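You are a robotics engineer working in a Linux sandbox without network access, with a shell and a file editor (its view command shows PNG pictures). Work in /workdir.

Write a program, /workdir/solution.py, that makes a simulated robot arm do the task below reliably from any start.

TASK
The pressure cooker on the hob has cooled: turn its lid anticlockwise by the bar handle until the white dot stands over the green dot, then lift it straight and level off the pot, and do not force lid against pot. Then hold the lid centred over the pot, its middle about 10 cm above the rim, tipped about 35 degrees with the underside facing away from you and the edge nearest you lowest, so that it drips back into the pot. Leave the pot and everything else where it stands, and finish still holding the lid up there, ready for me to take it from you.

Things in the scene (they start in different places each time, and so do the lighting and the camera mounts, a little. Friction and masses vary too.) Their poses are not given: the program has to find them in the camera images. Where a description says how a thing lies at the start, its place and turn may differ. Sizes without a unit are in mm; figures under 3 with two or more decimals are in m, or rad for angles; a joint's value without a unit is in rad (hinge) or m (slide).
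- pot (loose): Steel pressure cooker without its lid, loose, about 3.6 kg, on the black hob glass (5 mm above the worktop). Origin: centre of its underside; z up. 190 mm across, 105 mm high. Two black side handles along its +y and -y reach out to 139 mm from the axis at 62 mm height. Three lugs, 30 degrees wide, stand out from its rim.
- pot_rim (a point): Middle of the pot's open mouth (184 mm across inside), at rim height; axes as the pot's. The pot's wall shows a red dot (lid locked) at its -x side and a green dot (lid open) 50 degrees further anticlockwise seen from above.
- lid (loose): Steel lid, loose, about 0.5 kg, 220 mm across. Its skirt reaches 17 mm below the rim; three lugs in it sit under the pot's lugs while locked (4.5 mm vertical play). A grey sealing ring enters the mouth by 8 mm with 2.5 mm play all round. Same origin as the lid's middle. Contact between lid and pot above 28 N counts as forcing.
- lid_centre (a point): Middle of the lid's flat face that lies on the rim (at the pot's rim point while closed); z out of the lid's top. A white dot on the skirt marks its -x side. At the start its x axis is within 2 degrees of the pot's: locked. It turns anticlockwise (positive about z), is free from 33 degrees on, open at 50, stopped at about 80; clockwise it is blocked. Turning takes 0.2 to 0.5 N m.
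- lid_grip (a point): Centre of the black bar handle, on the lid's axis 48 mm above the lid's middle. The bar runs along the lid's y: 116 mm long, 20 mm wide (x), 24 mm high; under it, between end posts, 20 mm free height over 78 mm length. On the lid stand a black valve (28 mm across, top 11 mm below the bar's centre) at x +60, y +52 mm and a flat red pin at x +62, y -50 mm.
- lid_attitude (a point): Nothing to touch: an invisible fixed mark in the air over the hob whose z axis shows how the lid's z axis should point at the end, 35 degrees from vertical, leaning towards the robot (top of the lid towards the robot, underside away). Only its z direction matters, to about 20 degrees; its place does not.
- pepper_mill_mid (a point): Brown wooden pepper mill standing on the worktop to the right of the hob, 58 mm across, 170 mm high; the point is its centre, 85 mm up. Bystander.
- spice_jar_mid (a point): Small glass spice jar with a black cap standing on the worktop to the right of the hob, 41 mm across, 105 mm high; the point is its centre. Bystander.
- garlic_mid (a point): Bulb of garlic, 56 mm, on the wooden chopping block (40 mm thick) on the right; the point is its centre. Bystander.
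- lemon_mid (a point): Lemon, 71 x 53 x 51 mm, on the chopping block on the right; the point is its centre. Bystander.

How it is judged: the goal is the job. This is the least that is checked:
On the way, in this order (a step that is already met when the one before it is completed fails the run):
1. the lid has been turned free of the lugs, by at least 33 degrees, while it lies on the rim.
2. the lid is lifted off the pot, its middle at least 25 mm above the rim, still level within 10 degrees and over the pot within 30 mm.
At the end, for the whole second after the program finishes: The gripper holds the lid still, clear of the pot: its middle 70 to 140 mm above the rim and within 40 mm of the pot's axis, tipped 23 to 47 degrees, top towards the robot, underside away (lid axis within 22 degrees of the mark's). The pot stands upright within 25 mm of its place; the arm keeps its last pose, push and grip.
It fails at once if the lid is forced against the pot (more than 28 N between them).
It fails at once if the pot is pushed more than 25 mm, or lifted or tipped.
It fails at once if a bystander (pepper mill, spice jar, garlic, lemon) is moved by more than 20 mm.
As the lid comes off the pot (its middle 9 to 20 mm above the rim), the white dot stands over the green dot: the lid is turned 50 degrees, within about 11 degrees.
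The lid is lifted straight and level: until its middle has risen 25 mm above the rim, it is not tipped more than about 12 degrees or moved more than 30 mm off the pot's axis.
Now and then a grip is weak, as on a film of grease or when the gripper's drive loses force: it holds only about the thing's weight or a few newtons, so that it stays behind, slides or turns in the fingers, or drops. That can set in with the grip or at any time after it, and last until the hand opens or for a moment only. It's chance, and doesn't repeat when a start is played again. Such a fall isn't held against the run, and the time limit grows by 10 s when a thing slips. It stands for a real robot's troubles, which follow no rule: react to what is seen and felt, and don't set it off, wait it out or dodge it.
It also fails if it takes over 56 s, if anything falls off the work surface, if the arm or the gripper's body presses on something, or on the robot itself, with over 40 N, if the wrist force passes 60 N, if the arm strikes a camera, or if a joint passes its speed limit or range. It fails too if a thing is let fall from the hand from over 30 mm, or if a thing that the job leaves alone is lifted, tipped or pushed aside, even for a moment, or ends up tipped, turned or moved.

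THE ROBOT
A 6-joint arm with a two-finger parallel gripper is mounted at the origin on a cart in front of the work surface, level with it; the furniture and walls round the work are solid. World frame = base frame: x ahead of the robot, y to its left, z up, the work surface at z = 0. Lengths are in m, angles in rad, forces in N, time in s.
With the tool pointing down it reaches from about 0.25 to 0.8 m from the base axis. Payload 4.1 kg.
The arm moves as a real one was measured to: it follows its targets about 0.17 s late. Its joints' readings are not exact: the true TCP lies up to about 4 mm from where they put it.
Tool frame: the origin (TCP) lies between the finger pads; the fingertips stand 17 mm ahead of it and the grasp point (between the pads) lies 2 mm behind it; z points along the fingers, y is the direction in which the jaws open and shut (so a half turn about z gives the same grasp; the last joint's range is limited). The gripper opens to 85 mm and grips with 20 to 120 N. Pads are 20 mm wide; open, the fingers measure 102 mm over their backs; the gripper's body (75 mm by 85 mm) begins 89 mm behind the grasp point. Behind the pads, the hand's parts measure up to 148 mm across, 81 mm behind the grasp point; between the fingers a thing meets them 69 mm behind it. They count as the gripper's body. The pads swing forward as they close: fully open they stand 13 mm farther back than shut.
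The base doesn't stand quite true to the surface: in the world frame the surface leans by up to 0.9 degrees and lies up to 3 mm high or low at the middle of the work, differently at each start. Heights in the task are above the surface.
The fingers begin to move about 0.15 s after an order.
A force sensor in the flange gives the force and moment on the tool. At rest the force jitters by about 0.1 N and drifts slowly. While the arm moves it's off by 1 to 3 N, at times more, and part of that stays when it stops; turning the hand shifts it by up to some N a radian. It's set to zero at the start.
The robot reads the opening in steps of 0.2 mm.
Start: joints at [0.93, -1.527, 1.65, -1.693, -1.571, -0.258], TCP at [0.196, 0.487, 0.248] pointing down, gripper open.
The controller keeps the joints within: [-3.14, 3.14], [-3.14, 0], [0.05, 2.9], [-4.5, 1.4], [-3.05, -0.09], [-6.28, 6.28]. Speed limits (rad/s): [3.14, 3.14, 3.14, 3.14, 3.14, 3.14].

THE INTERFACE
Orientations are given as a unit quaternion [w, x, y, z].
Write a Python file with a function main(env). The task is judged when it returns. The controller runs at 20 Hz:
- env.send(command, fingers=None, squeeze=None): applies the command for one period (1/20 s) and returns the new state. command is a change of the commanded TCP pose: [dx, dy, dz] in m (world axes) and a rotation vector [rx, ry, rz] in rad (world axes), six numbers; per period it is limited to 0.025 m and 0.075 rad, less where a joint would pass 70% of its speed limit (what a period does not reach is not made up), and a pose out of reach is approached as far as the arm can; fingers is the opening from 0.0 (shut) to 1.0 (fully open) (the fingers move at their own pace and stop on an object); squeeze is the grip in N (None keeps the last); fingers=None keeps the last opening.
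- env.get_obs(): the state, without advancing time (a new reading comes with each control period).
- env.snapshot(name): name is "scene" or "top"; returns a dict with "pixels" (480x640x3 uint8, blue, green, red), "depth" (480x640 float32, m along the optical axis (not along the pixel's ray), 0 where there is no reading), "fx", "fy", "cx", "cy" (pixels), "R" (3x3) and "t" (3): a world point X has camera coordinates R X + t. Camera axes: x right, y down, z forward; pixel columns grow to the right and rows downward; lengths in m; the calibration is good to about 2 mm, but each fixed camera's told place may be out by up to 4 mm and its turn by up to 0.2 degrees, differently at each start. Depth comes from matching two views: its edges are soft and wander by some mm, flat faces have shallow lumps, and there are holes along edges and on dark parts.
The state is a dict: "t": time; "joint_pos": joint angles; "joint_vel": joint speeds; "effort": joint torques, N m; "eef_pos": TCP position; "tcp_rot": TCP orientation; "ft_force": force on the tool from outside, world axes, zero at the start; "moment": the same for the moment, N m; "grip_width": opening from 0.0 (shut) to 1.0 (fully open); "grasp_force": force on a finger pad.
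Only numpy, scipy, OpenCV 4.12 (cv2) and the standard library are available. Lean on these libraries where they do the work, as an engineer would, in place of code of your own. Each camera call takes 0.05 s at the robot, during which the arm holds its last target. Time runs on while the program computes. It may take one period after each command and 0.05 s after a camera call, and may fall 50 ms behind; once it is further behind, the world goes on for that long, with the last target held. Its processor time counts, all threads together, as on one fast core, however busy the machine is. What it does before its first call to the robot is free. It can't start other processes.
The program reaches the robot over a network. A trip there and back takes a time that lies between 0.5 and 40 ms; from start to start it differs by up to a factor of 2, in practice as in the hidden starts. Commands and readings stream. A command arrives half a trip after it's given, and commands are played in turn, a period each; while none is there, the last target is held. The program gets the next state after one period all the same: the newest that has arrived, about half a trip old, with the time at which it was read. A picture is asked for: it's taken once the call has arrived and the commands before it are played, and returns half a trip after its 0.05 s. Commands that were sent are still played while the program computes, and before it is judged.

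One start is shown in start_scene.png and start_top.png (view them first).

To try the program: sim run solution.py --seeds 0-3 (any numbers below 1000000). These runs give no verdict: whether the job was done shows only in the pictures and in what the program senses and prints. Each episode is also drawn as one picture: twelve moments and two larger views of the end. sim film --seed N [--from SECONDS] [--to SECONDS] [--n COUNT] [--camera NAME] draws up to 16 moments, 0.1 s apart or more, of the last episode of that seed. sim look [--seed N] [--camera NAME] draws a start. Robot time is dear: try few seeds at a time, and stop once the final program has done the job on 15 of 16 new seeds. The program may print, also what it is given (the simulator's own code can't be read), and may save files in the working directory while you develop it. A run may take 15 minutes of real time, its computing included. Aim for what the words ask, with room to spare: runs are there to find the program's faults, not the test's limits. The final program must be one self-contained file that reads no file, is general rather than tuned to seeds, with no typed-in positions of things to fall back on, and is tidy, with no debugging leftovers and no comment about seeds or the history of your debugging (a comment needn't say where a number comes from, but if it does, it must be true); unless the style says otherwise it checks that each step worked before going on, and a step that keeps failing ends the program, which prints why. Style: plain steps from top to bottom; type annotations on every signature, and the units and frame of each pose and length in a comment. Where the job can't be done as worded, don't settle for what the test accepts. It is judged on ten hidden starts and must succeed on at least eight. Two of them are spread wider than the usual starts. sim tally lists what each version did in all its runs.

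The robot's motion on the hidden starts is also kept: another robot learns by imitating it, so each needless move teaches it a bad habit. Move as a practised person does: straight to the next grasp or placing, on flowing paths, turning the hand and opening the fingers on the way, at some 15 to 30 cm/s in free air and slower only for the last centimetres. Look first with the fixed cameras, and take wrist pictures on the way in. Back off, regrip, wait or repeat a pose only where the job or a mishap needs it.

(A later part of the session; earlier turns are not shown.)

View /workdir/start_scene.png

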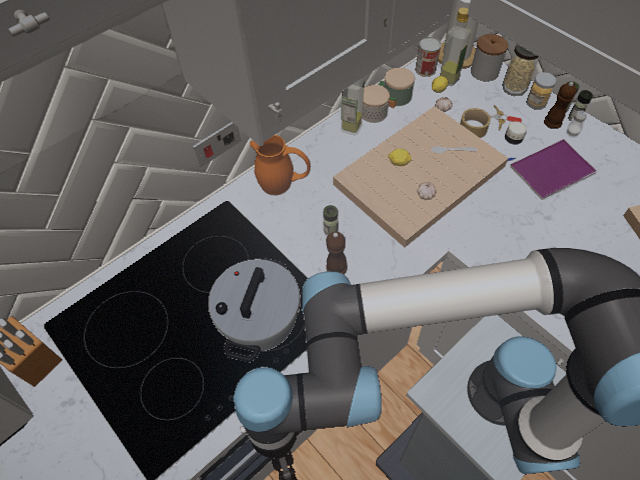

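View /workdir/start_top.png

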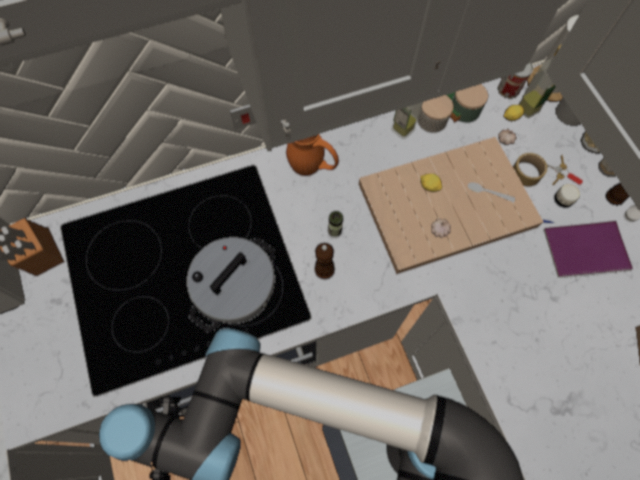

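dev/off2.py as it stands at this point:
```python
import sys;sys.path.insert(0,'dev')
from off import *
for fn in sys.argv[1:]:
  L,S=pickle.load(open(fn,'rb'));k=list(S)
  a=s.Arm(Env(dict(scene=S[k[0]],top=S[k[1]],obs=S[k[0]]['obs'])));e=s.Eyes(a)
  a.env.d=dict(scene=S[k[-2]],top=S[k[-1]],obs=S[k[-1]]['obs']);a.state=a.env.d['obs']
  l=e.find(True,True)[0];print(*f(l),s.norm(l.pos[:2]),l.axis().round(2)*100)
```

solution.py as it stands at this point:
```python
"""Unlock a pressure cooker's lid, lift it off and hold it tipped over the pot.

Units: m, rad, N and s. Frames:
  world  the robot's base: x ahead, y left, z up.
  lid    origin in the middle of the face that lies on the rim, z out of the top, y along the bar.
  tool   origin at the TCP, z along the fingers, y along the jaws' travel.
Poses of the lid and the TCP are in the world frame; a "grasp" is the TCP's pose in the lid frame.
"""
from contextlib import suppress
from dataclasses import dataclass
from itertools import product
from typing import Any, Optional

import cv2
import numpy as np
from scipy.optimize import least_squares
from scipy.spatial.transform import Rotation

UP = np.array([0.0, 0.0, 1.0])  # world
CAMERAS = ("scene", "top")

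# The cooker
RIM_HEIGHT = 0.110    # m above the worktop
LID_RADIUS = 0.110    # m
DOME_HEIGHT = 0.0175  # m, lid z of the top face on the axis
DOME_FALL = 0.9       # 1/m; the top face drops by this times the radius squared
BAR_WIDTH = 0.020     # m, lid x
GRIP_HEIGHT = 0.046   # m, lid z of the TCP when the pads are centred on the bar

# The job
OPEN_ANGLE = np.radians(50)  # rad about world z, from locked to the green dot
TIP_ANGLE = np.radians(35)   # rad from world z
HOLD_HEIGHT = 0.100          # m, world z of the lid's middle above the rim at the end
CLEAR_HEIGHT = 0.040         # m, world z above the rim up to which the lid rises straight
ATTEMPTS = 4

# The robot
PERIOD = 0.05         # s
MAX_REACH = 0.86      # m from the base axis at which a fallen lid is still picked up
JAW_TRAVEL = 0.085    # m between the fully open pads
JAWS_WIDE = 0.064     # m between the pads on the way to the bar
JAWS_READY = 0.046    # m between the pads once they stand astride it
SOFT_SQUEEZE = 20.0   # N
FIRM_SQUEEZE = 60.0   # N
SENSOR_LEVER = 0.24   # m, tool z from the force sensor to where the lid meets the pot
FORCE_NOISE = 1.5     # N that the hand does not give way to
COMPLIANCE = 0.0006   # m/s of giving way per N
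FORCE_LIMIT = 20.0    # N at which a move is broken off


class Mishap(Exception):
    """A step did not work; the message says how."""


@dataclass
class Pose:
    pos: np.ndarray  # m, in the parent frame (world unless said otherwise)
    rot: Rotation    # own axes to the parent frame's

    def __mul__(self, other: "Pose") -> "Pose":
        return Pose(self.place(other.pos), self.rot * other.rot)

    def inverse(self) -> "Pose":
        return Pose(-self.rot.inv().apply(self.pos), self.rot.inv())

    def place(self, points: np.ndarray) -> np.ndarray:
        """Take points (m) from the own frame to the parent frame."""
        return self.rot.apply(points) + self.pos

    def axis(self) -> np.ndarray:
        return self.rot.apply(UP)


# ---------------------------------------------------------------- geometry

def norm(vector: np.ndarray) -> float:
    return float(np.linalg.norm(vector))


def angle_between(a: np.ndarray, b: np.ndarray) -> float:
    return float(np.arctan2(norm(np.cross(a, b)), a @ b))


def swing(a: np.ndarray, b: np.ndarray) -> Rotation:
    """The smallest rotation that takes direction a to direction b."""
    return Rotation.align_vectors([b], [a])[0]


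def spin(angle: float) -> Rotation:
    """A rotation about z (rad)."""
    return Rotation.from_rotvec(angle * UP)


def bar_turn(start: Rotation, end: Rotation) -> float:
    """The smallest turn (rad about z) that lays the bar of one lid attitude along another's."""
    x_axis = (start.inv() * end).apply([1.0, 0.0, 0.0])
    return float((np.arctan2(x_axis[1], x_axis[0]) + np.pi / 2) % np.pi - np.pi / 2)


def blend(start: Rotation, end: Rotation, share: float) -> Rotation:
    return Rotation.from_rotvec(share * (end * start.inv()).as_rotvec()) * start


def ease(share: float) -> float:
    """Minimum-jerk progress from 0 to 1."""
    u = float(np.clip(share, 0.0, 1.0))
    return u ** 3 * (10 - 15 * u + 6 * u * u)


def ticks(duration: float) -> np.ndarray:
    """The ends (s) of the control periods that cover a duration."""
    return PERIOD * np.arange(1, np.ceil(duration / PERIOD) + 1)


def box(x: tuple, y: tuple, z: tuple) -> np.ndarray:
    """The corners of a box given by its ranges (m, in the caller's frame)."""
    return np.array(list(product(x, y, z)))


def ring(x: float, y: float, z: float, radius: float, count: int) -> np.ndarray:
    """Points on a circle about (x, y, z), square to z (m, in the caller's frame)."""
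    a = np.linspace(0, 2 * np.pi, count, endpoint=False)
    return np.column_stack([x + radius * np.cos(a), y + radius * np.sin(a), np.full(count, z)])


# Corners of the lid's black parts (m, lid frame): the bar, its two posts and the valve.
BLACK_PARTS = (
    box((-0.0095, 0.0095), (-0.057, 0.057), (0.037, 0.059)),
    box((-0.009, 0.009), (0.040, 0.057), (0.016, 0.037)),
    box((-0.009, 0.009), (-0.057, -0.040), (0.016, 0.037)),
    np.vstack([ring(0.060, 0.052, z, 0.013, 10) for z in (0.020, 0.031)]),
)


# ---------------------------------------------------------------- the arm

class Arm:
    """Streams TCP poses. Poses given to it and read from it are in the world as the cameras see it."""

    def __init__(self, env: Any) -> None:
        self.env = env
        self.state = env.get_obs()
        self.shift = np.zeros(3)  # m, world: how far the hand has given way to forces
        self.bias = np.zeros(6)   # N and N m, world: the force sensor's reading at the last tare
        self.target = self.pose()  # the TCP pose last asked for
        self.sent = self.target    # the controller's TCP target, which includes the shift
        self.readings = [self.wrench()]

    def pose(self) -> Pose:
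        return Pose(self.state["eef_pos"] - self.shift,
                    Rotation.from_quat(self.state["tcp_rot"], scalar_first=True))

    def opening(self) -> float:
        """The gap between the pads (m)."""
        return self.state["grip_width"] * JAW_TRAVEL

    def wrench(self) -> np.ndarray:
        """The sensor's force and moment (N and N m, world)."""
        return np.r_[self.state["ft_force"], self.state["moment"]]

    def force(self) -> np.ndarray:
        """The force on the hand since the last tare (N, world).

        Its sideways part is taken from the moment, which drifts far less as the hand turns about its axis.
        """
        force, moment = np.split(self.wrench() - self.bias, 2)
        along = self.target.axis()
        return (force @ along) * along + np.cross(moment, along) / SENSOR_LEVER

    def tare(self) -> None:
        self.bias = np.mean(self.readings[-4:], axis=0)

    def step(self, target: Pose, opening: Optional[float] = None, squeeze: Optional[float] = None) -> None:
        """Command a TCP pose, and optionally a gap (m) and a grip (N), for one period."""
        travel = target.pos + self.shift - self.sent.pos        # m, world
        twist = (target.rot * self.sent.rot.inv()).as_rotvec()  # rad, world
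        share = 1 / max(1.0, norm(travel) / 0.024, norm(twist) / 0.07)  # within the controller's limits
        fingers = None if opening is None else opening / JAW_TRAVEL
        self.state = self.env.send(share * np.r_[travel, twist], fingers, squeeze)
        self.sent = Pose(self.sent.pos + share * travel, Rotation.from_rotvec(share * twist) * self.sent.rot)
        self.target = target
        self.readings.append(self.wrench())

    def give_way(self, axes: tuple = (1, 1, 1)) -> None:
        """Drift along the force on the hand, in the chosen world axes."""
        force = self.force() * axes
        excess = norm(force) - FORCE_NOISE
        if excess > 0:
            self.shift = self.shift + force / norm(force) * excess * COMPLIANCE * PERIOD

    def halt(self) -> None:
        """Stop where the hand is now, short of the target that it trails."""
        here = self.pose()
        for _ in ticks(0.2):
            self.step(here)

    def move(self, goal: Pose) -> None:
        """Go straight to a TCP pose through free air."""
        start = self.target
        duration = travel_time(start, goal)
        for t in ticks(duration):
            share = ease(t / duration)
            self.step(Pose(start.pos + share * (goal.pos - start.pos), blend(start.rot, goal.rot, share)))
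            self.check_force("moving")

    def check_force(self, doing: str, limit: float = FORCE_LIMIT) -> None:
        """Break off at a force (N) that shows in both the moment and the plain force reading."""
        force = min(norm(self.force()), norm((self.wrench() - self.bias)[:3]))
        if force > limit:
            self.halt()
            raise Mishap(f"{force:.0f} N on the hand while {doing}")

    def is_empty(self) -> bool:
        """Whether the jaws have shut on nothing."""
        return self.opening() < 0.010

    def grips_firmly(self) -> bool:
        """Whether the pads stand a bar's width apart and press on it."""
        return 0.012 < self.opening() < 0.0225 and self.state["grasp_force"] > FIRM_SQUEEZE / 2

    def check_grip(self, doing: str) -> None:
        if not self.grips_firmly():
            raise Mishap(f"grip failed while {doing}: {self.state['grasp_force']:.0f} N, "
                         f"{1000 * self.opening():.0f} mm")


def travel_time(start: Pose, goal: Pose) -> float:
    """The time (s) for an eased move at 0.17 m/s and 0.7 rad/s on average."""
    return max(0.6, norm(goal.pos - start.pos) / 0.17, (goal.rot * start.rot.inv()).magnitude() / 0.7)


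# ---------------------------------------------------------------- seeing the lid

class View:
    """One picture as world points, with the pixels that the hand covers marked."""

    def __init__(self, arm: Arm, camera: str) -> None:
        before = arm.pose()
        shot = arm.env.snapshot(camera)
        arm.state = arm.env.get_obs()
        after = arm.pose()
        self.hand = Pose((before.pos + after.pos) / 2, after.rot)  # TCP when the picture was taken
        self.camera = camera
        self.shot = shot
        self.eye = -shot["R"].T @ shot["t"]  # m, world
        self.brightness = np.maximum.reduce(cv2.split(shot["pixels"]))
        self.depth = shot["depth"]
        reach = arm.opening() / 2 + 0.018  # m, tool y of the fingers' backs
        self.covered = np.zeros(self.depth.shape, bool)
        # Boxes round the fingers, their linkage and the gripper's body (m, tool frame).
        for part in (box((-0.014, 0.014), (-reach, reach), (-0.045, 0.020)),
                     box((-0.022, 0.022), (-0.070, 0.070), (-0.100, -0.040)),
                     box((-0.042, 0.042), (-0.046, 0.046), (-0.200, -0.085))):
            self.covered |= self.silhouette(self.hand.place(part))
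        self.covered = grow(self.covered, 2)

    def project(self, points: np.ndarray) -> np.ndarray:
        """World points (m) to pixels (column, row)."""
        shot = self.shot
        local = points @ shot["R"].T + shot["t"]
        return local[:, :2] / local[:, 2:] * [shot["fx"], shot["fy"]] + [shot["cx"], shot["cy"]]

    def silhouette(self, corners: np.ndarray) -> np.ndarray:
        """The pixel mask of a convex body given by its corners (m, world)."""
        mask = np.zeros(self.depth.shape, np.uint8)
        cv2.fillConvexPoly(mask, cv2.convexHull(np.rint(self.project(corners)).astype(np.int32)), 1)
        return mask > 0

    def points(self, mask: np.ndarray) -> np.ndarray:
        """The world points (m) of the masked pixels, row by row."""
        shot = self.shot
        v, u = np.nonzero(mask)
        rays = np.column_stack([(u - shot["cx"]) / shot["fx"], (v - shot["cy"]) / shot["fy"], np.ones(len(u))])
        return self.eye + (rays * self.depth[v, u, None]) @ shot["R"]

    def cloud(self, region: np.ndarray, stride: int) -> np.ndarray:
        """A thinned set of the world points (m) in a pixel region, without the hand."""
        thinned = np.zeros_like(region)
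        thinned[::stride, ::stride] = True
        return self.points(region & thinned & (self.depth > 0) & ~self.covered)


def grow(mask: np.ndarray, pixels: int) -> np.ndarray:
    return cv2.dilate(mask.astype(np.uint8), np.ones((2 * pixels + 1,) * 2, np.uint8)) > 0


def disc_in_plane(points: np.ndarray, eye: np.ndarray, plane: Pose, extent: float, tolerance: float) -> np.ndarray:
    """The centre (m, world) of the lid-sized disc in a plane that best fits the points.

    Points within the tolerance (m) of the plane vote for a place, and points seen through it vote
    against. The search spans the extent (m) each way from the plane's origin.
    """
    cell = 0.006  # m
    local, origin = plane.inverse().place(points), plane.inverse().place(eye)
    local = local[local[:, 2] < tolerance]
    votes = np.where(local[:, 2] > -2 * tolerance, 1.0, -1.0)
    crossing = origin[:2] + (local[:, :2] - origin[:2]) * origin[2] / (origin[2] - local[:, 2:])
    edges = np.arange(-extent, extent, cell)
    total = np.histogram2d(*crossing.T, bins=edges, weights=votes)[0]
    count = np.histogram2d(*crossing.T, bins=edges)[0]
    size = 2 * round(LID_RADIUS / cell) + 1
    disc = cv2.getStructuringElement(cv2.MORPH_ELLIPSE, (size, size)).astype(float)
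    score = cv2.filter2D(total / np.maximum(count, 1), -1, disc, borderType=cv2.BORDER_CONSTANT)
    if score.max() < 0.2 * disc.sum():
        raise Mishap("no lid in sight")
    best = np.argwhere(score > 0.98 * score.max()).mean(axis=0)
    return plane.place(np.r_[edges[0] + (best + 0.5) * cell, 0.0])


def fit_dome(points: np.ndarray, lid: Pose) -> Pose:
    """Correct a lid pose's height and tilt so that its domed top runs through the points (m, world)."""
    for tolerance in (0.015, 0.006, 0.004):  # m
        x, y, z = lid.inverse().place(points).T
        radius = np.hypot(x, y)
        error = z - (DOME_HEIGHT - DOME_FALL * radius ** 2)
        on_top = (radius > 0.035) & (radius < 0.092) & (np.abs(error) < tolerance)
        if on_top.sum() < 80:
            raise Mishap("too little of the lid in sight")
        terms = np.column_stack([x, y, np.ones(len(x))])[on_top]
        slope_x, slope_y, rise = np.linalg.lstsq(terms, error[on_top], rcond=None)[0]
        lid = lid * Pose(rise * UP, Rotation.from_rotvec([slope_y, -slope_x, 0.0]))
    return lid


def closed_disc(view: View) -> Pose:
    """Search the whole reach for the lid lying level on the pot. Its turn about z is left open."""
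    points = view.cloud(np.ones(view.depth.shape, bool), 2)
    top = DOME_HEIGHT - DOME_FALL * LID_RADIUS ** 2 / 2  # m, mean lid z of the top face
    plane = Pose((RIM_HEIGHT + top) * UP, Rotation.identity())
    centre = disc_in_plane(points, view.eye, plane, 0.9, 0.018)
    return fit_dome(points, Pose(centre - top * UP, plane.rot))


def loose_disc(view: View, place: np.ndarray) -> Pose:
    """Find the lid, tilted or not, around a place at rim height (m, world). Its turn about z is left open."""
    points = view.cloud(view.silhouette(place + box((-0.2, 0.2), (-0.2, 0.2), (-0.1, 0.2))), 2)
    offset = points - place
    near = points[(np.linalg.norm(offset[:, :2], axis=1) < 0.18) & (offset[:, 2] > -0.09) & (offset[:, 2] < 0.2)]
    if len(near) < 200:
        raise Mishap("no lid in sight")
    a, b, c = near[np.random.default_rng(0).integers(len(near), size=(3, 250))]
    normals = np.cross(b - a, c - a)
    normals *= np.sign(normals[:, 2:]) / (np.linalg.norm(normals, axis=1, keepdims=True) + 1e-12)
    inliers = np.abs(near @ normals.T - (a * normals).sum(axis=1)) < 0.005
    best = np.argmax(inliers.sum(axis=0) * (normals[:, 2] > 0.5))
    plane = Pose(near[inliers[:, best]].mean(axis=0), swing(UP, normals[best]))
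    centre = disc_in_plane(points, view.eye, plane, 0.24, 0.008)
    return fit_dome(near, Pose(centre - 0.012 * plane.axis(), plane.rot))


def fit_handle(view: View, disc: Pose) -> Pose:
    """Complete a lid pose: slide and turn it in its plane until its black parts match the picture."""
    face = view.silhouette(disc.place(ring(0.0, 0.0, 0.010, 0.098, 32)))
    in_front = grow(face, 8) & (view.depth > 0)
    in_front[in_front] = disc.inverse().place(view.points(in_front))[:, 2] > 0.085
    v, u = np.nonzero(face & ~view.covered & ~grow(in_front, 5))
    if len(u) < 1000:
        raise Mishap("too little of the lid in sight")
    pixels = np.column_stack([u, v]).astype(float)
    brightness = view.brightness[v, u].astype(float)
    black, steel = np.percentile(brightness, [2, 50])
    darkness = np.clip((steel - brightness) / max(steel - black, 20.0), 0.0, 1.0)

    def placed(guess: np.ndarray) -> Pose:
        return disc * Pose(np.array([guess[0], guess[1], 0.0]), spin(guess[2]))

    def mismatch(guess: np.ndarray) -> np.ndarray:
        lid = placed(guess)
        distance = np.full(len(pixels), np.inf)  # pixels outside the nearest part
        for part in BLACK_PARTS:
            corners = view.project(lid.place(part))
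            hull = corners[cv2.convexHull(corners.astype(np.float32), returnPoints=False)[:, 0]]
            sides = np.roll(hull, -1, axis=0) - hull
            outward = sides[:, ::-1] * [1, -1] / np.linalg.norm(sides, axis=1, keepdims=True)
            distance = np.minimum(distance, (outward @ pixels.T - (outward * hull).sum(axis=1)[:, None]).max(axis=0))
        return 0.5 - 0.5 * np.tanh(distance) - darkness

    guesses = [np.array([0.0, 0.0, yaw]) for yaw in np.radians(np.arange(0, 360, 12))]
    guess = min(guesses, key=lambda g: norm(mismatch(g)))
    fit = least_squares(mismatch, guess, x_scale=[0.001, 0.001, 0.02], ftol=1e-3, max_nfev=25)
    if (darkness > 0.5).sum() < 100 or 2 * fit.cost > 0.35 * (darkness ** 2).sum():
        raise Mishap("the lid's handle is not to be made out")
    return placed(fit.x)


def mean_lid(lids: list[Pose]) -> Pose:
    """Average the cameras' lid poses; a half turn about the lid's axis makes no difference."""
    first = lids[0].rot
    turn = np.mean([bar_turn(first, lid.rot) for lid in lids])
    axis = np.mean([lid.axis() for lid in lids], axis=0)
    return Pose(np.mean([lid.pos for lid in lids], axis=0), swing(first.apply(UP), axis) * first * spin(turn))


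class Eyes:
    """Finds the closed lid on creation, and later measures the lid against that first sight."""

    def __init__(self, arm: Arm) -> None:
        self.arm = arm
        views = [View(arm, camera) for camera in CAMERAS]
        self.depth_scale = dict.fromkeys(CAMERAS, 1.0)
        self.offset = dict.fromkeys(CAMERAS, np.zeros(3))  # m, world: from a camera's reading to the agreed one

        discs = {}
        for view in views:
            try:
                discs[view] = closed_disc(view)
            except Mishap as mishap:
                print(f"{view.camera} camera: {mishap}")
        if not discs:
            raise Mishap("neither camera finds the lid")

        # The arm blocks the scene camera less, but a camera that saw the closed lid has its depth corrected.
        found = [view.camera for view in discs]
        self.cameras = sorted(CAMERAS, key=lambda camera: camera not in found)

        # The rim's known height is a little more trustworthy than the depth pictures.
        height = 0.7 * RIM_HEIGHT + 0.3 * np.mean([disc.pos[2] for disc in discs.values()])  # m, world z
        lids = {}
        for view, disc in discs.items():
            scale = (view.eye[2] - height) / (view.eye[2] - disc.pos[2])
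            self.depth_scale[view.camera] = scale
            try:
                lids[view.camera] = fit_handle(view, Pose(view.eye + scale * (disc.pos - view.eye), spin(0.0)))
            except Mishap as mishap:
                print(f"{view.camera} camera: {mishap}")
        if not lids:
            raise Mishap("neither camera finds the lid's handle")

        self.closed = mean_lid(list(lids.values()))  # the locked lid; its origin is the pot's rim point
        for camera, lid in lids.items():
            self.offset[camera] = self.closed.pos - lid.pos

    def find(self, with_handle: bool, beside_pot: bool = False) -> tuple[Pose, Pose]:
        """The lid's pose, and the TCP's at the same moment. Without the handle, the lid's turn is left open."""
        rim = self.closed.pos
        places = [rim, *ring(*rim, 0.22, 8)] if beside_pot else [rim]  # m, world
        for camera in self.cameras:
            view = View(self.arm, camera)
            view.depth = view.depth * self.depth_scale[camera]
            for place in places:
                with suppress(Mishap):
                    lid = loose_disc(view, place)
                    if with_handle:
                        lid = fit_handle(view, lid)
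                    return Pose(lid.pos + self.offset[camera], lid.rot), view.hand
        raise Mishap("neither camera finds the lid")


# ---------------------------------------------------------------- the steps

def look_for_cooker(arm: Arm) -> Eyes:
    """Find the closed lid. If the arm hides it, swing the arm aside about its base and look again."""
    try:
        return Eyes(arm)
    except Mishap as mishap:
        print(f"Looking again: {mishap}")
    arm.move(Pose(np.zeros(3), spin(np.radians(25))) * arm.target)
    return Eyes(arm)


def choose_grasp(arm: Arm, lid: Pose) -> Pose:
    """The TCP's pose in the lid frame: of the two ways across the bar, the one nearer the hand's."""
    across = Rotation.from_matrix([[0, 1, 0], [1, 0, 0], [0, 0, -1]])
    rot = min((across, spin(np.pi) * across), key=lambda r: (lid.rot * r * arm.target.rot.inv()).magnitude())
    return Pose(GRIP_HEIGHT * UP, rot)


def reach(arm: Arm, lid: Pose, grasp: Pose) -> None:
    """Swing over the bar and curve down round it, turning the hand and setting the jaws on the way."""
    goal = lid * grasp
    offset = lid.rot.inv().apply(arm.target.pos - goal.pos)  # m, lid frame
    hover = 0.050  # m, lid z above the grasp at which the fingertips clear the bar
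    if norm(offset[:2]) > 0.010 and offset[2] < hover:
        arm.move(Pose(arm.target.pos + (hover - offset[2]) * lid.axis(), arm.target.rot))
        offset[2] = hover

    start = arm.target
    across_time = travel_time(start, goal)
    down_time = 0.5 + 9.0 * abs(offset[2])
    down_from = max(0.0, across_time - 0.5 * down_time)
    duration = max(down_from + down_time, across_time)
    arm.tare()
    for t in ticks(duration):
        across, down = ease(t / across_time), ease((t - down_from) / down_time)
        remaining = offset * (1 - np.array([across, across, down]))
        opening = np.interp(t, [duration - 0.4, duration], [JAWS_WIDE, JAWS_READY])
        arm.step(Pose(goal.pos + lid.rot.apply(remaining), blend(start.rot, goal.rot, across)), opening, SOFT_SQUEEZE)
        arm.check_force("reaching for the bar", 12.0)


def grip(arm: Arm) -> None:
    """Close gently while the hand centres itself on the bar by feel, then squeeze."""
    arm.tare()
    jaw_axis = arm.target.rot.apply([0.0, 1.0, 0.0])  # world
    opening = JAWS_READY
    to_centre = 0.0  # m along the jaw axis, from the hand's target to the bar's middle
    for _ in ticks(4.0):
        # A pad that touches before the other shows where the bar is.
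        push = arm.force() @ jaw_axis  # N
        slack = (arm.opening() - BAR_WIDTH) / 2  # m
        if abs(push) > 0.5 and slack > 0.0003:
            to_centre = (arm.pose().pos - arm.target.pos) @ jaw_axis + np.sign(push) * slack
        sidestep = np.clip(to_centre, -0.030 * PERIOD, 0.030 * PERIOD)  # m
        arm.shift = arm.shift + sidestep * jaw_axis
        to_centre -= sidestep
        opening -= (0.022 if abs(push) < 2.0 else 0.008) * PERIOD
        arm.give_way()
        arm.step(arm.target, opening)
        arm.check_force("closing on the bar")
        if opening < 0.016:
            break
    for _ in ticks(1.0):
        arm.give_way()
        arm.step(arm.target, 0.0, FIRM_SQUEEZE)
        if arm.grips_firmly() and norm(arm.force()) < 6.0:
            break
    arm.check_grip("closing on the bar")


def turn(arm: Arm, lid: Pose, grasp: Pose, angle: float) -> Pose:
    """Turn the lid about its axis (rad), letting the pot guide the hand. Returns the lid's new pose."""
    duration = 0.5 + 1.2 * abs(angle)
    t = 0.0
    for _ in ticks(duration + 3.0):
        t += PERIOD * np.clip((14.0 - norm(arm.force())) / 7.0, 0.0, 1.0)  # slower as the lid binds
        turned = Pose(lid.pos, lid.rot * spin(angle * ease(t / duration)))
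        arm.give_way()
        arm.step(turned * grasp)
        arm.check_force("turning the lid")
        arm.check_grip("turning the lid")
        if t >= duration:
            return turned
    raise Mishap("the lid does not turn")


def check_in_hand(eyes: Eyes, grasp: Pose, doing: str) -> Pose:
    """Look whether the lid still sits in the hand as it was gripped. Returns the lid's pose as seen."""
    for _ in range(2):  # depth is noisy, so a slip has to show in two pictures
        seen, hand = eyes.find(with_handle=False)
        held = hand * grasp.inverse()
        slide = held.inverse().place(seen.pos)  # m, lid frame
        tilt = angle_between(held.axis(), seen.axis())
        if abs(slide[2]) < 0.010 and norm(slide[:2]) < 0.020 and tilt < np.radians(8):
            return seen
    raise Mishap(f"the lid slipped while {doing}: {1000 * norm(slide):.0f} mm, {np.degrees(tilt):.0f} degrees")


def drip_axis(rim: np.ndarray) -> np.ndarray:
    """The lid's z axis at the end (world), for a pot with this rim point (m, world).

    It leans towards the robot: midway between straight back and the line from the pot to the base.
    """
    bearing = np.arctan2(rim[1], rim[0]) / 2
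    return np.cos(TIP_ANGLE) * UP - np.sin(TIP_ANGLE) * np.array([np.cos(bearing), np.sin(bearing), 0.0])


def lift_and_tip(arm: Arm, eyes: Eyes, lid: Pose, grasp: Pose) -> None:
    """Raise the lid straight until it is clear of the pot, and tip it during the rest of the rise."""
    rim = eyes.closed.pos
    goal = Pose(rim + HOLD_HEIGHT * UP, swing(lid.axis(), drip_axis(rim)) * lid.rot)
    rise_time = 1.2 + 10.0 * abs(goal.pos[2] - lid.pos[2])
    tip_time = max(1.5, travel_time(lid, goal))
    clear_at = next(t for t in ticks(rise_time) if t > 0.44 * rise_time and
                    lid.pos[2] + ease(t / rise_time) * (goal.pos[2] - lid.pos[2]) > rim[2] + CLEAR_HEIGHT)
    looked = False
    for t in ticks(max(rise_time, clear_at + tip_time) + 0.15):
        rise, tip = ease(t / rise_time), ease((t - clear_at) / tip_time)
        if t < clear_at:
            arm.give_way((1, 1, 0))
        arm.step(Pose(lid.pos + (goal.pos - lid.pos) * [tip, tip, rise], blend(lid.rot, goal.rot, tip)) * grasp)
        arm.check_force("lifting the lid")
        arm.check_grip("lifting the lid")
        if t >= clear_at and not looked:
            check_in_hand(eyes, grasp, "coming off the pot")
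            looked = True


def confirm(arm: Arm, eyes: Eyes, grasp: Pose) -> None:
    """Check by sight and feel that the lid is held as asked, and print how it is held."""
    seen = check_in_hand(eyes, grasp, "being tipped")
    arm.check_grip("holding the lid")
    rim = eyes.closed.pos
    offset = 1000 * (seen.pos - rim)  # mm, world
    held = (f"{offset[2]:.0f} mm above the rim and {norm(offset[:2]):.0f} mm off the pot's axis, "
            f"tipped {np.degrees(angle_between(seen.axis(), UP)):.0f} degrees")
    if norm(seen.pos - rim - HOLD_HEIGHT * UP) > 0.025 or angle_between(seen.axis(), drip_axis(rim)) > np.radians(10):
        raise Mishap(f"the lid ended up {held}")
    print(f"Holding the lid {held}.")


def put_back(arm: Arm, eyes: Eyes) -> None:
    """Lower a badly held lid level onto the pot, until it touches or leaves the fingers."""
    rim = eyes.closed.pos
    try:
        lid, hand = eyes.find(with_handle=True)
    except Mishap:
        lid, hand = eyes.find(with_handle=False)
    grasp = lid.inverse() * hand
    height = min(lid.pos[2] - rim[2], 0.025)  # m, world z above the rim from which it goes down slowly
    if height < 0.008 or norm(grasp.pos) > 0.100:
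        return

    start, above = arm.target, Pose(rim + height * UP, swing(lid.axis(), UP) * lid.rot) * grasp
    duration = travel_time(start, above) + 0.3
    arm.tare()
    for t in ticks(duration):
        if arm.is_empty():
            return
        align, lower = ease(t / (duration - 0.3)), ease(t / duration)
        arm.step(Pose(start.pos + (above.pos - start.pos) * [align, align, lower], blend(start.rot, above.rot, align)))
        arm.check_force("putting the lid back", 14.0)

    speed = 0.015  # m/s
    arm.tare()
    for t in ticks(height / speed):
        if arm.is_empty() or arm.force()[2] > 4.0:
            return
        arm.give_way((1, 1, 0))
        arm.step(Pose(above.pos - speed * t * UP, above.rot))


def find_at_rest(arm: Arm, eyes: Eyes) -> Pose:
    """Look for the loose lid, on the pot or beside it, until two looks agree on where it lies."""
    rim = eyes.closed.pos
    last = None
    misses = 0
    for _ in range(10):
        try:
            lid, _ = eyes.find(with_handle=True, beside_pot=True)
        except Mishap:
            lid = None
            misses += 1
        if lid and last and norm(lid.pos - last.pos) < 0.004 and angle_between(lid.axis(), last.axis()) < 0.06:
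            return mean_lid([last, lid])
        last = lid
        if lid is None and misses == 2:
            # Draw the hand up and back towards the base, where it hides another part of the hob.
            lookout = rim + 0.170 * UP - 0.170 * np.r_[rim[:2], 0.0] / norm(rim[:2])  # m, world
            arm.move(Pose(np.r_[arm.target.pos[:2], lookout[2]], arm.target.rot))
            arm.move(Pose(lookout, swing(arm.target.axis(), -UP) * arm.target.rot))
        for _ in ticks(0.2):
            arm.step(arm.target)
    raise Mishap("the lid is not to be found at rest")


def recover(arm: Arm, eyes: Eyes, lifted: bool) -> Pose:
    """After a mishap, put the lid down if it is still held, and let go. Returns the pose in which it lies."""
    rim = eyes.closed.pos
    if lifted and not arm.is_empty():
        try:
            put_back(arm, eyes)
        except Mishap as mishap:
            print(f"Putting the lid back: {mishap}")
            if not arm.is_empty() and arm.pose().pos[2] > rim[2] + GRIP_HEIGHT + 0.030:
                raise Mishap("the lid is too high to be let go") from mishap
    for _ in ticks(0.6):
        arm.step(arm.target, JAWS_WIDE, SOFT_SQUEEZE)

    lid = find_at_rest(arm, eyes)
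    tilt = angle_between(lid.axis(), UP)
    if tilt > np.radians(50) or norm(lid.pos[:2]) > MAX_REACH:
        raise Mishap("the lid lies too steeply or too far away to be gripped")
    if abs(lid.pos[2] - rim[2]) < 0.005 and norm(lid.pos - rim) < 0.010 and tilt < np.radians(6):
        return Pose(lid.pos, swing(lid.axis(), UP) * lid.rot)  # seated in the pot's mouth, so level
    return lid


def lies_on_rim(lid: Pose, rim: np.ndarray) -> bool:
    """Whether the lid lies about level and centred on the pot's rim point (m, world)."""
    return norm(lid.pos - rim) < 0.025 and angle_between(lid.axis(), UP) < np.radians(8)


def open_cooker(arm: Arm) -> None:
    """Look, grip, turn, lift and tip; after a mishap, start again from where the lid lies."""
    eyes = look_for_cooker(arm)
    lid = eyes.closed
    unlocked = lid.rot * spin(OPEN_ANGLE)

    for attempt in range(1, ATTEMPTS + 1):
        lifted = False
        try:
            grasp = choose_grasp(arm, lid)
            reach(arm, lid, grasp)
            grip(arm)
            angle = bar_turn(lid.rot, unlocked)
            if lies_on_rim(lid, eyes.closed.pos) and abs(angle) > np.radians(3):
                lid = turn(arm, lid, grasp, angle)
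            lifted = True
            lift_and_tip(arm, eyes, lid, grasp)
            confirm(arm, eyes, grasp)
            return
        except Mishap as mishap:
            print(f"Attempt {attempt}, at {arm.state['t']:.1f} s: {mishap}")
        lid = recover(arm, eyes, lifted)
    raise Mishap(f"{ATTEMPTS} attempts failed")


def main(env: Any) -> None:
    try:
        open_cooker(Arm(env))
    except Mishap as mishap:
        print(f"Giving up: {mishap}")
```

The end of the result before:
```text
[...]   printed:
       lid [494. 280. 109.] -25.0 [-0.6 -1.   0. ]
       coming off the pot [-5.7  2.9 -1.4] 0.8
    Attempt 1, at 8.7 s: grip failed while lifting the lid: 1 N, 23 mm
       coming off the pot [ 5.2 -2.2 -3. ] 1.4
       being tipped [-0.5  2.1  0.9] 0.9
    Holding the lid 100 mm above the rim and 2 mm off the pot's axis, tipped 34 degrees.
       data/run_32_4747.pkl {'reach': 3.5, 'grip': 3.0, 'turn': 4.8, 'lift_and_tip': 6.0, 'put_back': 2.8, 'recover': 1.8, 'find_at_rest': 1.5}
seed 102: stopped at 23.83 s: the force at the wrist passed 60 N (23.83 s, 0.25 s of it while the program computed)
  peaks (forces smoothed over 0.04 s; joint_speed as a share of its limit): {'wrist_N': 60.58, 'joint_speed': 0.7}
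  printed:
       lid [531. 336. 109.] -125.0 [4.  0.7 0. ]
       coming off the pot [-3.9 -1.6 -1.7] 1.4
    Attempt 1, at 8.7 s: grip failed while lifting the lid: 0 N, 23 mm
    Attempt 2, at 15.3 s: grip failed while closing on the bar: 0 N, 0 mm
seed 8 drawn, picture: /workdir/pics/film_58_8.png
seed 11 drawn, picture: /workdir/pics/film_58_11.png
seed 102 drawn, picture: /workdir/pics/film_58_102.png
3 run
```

```bash
cd /workdir; ls -t data | head -3; sim film --seed 102 --from 9.5 --to 23.8 --n 16 --camera scene
```

View /workdir/pics/film_58_102.png

```text
run_33_4846.pkl
run_32_4747.pkl
run_31_6005.pkl
picture: /workdir/pics/part_3_102.png
```

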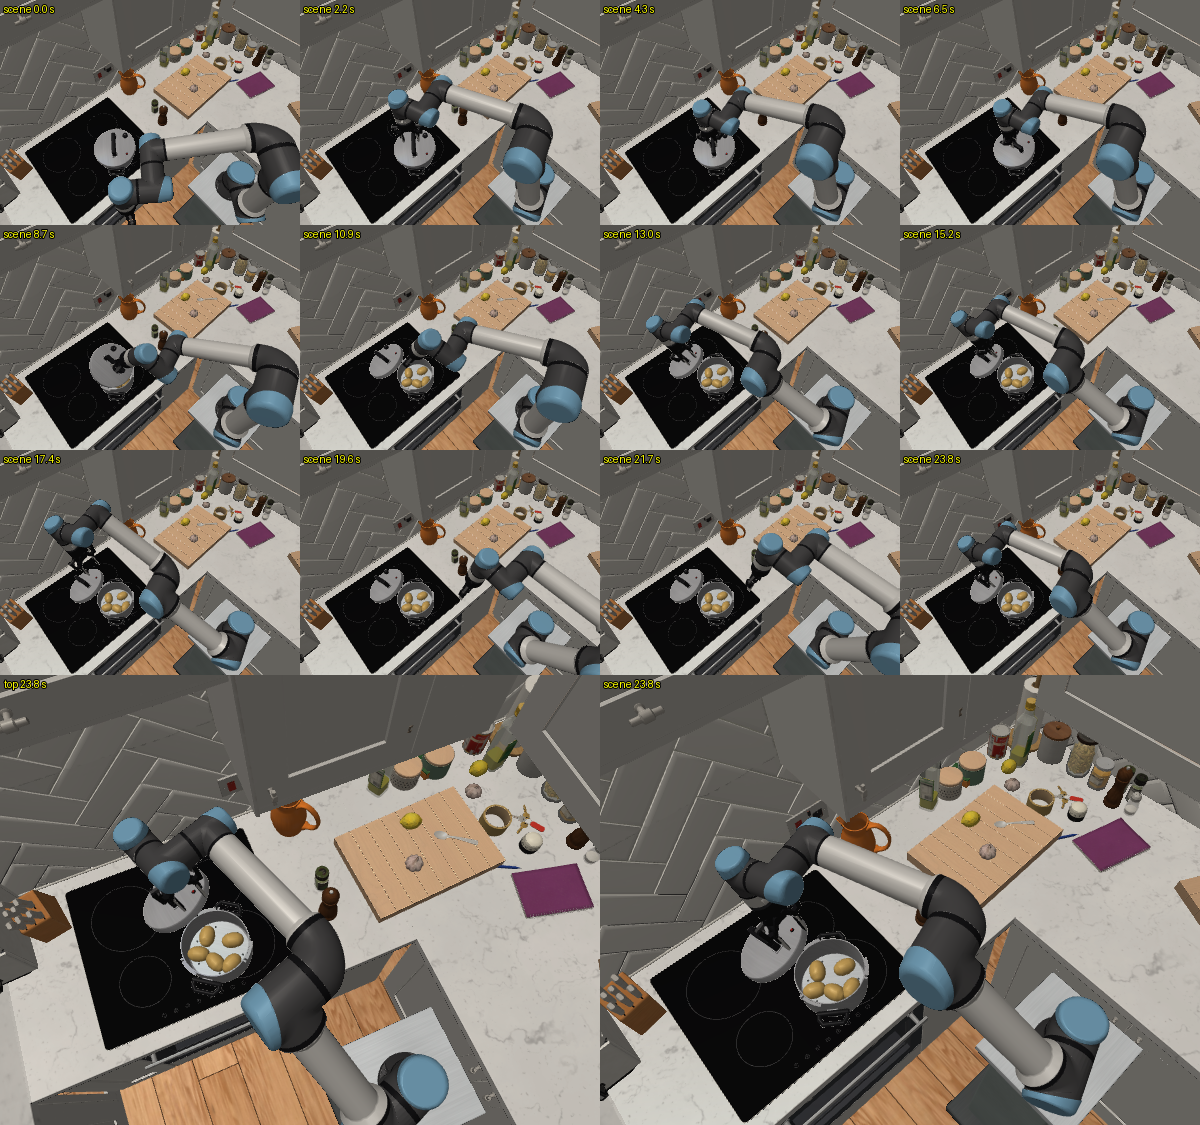

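```bash
cd /workdir; python3 - <<'E'
s=open('solution.py').read()
def rep(a,b):
    global s
    assert s.count(a)==1,a
    s=s.replace(a,b)
rep('''MAX_REACH = 0.86      # m from the base axis at which a fallen lid is still picked up
''','''SHOULDER = 0.163      # m, world z of the shoulder joint
WRIST_BACK = 0.291    # m, tool z from the wrist back of the TCP
WRIST_REACH = 0.89    # m from the shoulder to the wrist, short of the stretched arm
'''.replace('m, tool z from the wrist back of the TCP','m along tool z from the wrist to the TCP'))
rep('''    if tilt > np.radians(50) or norm(lid.pos[:2]) > MAX_REACH:
''','''    if tilt > np.radians(50) or not within_reach(lid, rim):
''')
rep('''def recover(''','''def within_reach(lid: Pose, rim: np.ndarray) -> bool:
    """Whether the arm can hold a fallen lid square on and raise it clear of the rim point (m, world)."""
    raised = np.r_[lid.pos[:2], rim[2] + CLEAR_HEIGHT]  # m, world
    return norm(raised + (GRIP_HEIGHT + WRIST_BACK) * lid.axis() - SHOULDER * UP) < WRIST_REACH


def recover(''')
rep('''        arm.step(arm.target, JAWS_WIDE, SOFT_SQUEEZE)
''','''        arm.step(arm.target, JAWS_WIDE, SOFT_SQUEEZE)
    arm.resync()
''')
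rep('''        self.target = self.pose()  # the TCP pose last asked for
        self.sent = self.target    # the controller's TCP target, which includes the shift
        self.readings = [self.wrench()]
''','''        self.readings = [self.wrench()]
        self.resync()

    def resync(self) -> None:
        """Take the resting hand's pose as its target, in case the controller fell short of a command."""
        self.target = self.pose()  # the TCP pose last asked for
        self.sent = Pose(self.target.pos + self.shift, self.target.rot)  # the controller's TCP target
''')
open('solution.py','w').write(s)
E
python3 dev/mk.py c "DROP=('lift_and_tip',2.35,0.2,30)"; sim run dev/c.py --seeds 102,11 | grep -v drawn; python3 dev/off2.py data/run_33*; python3 - <<'E'
import pickle
for f in('data/run_33_4846.pkl','data/run_32_4747.pkl'):
  L,_=pickle.load(open('/workdir/'+f,'rb'));print([o['eef_pos'].round(3) for o in L if o['tag']=='grip'][-1])
E
```

```text
seed 102: ran (11.8 s, 0.07 s of it while the program computed)
  peaks (forces smoothed over 0.04 s; joint_speed as a share of its limit): {'wrist_N': 5.9, 'joint_speed': 0.51}
  printed:
       lid [531. 336. 109.] -125.0 [4.  0.7 0. ]
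       coming off the pot [-3.9 -1.6 -1.7] 1.4
    Attempt 1, at 8.7 s: grip failed while lifting the lid: 0 N, 23 mm
    Giving up: the lid lies too steeply or too far away to be gripped
       data/run_34_5096.pkl {'reach': 2.5, 'grip': 2.4, 'turn': 6.4, 'lift_and_tip': 6.7, 'put_back': 1.4, 'recover': 2.2, 'find_at_rest': 0.8}
seed 11: ran (17.65 s, 0.08 s of it while the program computed)
  peaks (forces smoothed over 0.04 s; joint_speed as a share of its limit): {'wrist_N': 4.81, 'joint_speed': 0.47}
  printed:
       lid [494. 280. 109.] -25.0 [-0.6 -1.   0. ]
       coming off the pot [-5.7  2.9 -1.4] 0.8
    Attempt 1, at 8.7 s: grip failed while lifting the lid: 1 N, 23 mm
       coming off the pot [ 8.  -2.  -2.9] 1.0
       being tipped [-0.5  2.2  0.9] 0.9
    Holding the lid 100 mm above the rim and 2 mm off the pot's axis, tipped 34 degrees.
       data/run_35_4747.pkl {'reach': 3.5, 'grip': 3.0, 'turn': 4.7, 'lift_and_tip': 6.0, 'put_back': 2.8, 'recover': 1.8, 'find_at_rest': 1.5}
2 run
[509.1 277.7 212. ] tilt 34.3 yaw 45.2 0.5798616453496274 [-54. -14.  83.]
[0.547 0.292 0.169]
[0.503 0.28  0.156]
```

```bash
cd /workdir; sim run solution.py --seeds 300-307 | grep -v printed
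```

```text
seed 300: ran (10.43 s, 0.07 s of it while the program computed)
  peaks (forces smoothed over 0.04 s; joint_speed as a share of its limit): {'wrist_N': 9.38, 'joint_speed': 0.41}
    Holding the lid 104 mm above the rim and 3 mm off the pot's axis, tipped 34 degrees.
seed 301: ran (10.34 s, 0.08 s of it while the program computed)
  peaks (forces smoothed over 0.04 s; joint_speed as a share of its limit): {'wrist_N': 5.63, 'joint_speed': 0.32}
    Holding the lid 98 mm above the rim and 1 mm off the pot's axis, tipped 35 degrees.
seed 302: ran (10.49 s, 0.08 s of it while the program computed)
  peaks (forces smoothed over 0.04 s; joint_speed as a share of its limit): {'wrist_N': 6.1, 'joint_speed': 0.35}
    Holding the lid 102 mm above the rim and 6 mm off the pot's axis, tipped 34 degrees.
seed 303: ran (10.34 s, 0.08 s of it while the program computed)
  peaks (forces smoothed over 0.04 s; joint_speed as a share of its limit): {'wrist_N': 5.36, 'joint_speed': 0.35}
    Holding the lid 98 mm above the rim and 2 mm off the pot's axis, tipped 36 degrees.
seed 304: ran (10.1 s, 0.09 s of it while the program computed)
  peaks (forces smoothed over 0.04 s; joint_speed as a share of its limit): {'wrist_N': 4.76, 'joint_speed': 0.35}
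    Holding the lid 100 mm above the rim and 6 mm off the pot's axis, tipped 35 degrees.
seed 305: ran (23.52 s, 0.09 s of it while the program computed)
  peaks (forces smoothed over 0.04 s; joint_speed as a share of its limit): {'wrist_N': 12.42, 'joint_speed': 0.46}
    Attempt 1, at 7.5 s: the lid slipped while coming off the pot: 34 mm, 1 degrees
    Attempt 2, at 13.7 s: the lid slipped while being tipped: 13 mm, 12 degrees
    Holding the lid 100 mm above the rim and 2 mm off the pot's axis, tipped 34 degrees.
seed 306: ran (10.23 s, 0.07 s of it while the program computed)
  peaks (forces smoothed over 0.04 s; joint_speed as a share of its limit): {'wrist_N': 4.9, 'joint_speed': 0.36}
    Holding the lid 98 mm above the rim and 4 mm off the pot's axis, tipped 32 degrees.
seed 307: ran (9.94 s, 0.08 s of it while the program computed)
  peaks (forces smoothed over 0.04 s; joint_speed as a share of its limit): {'wrist_N': 5.39, 'joint_speed': 0.35}
    Holding the lid 100 mm above the rim and 1 mm off the pot's axis, tipped 34 degrees.
seed 300 drawn, picture: /workdir/pics/film_68_300.png
seed 301 drawn, picture: /workdir/pics/film_68_301.png
seed 302 drawn, picture: /workdir/pics/film_68_302.png
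seed 303 drawn, picture: /workdir/pics/film_68_303.png
seed 304 drawn, picture: /workdir/pics/film_68_304.png
seed 305 drawn, picture: /workdir/pics/film_68_305.png
seed 306 drawn, picture: /workdir/pics/film_68_306.png
seed 307 drawn, picture: /workdir/pics/film_68_307.png
8 run
```

```bash
cd /workdir; sim film --seed 305 --from 6.5 --to 22.5 --n 16 --camera scene; sim run solution.py --seeds 308-315 | grep -v -e printed -e drawn; sim tally | tail -2
```

View /workdir/pics/film_68_305.png

View /workdir/pics/part_4_305.png

```text
picture: /workdir/pics/part_4_305.png
seed 308: ran (10.16 s, 0.1 s of it while the program computed)
  peaks (forces smoothed over 0.04 s; joint_speed as a share of its limit): {'wrist_N': 5.48, 'joint_speed': 0.33}
    Holding the lid 99 mm above the rim and 3 mm off the pot's axis, tipped 36 degrees.
seed 309: ran (10.74 s, 0.08 s of it while the program computed)
  peaks (forces smoothed over 0.04 s; joint_speed as a share of its limit): {'wrist_N': 7.14, 'joint_speed': 0.36}
    Holding the lid 98 mm above the rim and 6 mm off the pot's axis, tipped 34 degrees.
seed 310: ran (10.05 s, 0.09 s of it while the program computed)
  peaks (forces smoothed over 0.04 s; joint_speed as a share of its limit): {'wrist_N': 5.52, 'joint_speed': 0.36}
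    Holding the lid 101 mm above the rim and 4 mm off the pot's axis, tipped 34 degrees.
seed 311: ran (10.14 s, 0.08 s of it while the program computed)
  peaks (forces smoothed over 0.04 s; joint_speed as a share of its limit): {'wrist_N': 6.5, 'joint_speed': 0.32}
    Holding the lid 99 mm above the rim and 2 mm off the pot's axis, tipped 37 degrees.
seed 312: ran (10.74 s, 0.08 s of it while the program computed)
  peaks (forces smoothed over 0.04 s; joint_speed as a share of its limit): {'wrist_N': 7.21, 'joint_speed': 0.4}
    Holding the lid 107 mm above the rim and 3 mm off the pot's axis, tipped 34 degrees.
seed 313: ran (10.18 s, 0.07 s of it while the program computed)
  peaks (forces smoothed over 0.04 s; joint_speed as a share of its limit): {'wrist_N': 6.02, 'joint_speed': 0.35}
    Holding the lid 99 mm above the rim and 4 mm off the pot's axis, tipped 36 degrees.
seed 314: ran (10.45 s, 0.09 s of it while the program computed)
  peaks (forces smoothed over 0.04 s; joint_speed as a share of its limit): {'wrist_N': 4.81, 'joint_speed': 0.36}
    Holding the lid 99 mm above the rim and 4 mm off the pot's axis, tipped 35 degrees.
seed 315: ran (10.26 s, 0.1 s of it while the program computed)
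  peaks (forces smoothed over 0.04 s; joint_speed as a share of its limit): {'wrist_N': 4.98, 'joint_speed': 0.35}
    Holding the lid 98 mm above the rim and 6 mm off the pot's axis, tipped 35 degrees.
8 run
version 23, dev/c.py: 2 runs, on seeds 11,102; peak wrist force 6 N, highest fall 44 mm, largest shift of a thing to be left alone 1 mm
version 24, solution.py as it stands: 16 runs, on seeds 300-315; peak wrist force 12 N, highest fall 0 mm, largest shift of a thing to be left alone 0 mm
```

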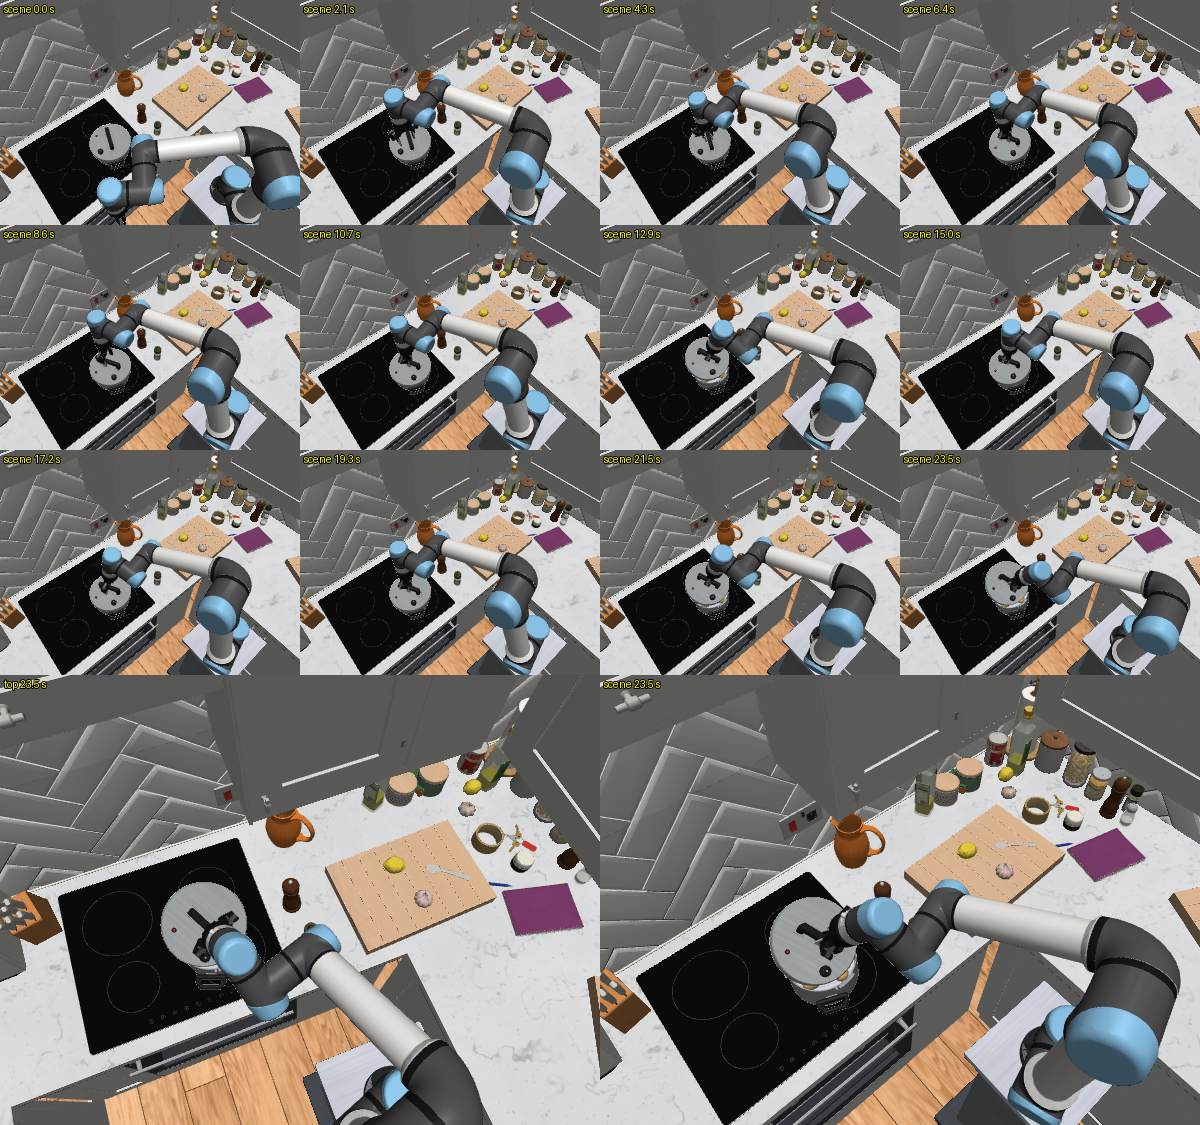

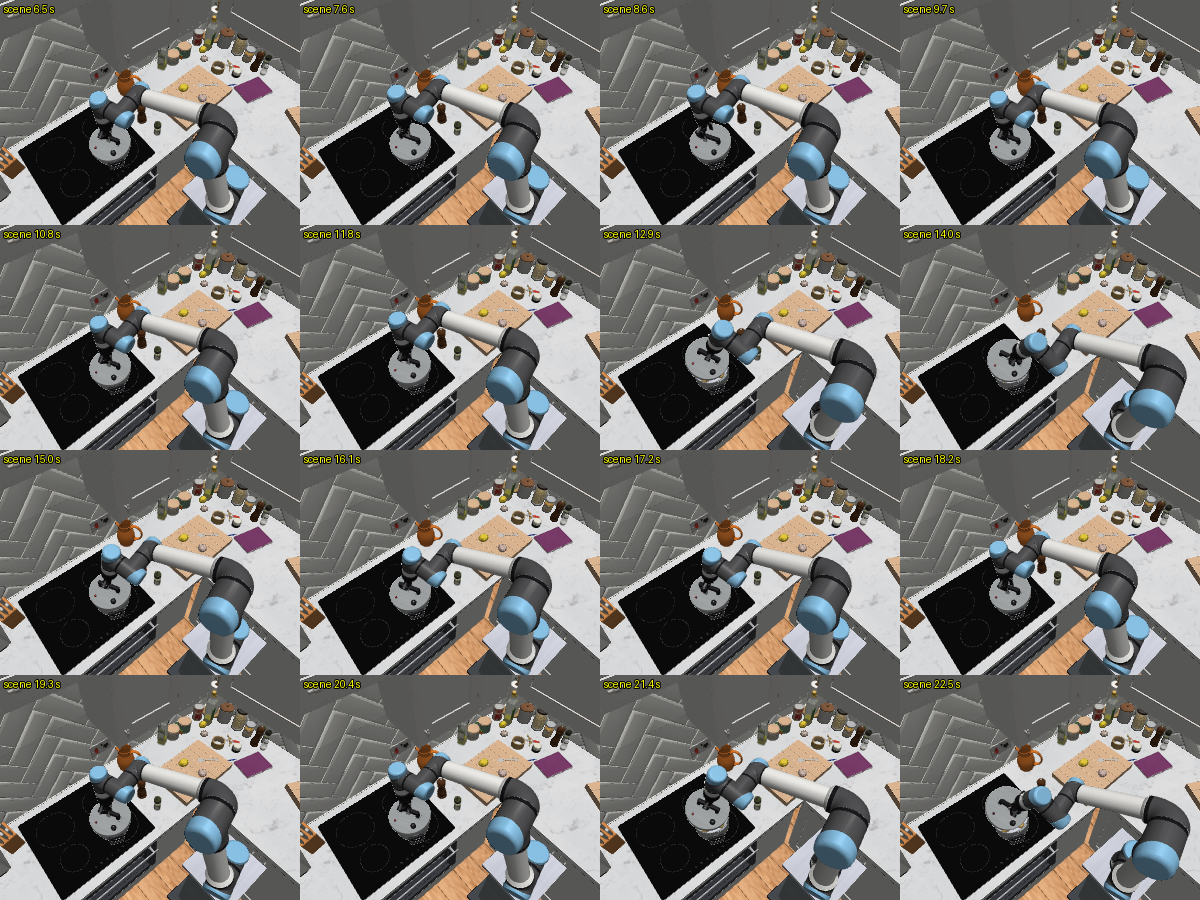

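```bash
cd /workdir; python3 - <<'E'
import ast
s=open('solution.py').read();t=ast.parse(s)
print([f.name for f in ast.walk(t) if isinstance(f,ast.FunctionDef) and (f.returns is None or any(a.annotation is None and a.arg!='self' for a in f.args.args))], len(s.splitlines()))
E
grep -n -i -e seed -e 'open(' -e pickle -e debug solution.py; grep -n '^import\|^from' solution.py
```

```text
[] 715
9:from contextlib import suppress
10:from dataclasses import dataclass
11:from itertools import product
12:from typing import Any, Optional
14:import cv2
15:import numpy as np
16:from scipy.optimize import least_squares
17:from scipy.spatial.transform import Rotation
```

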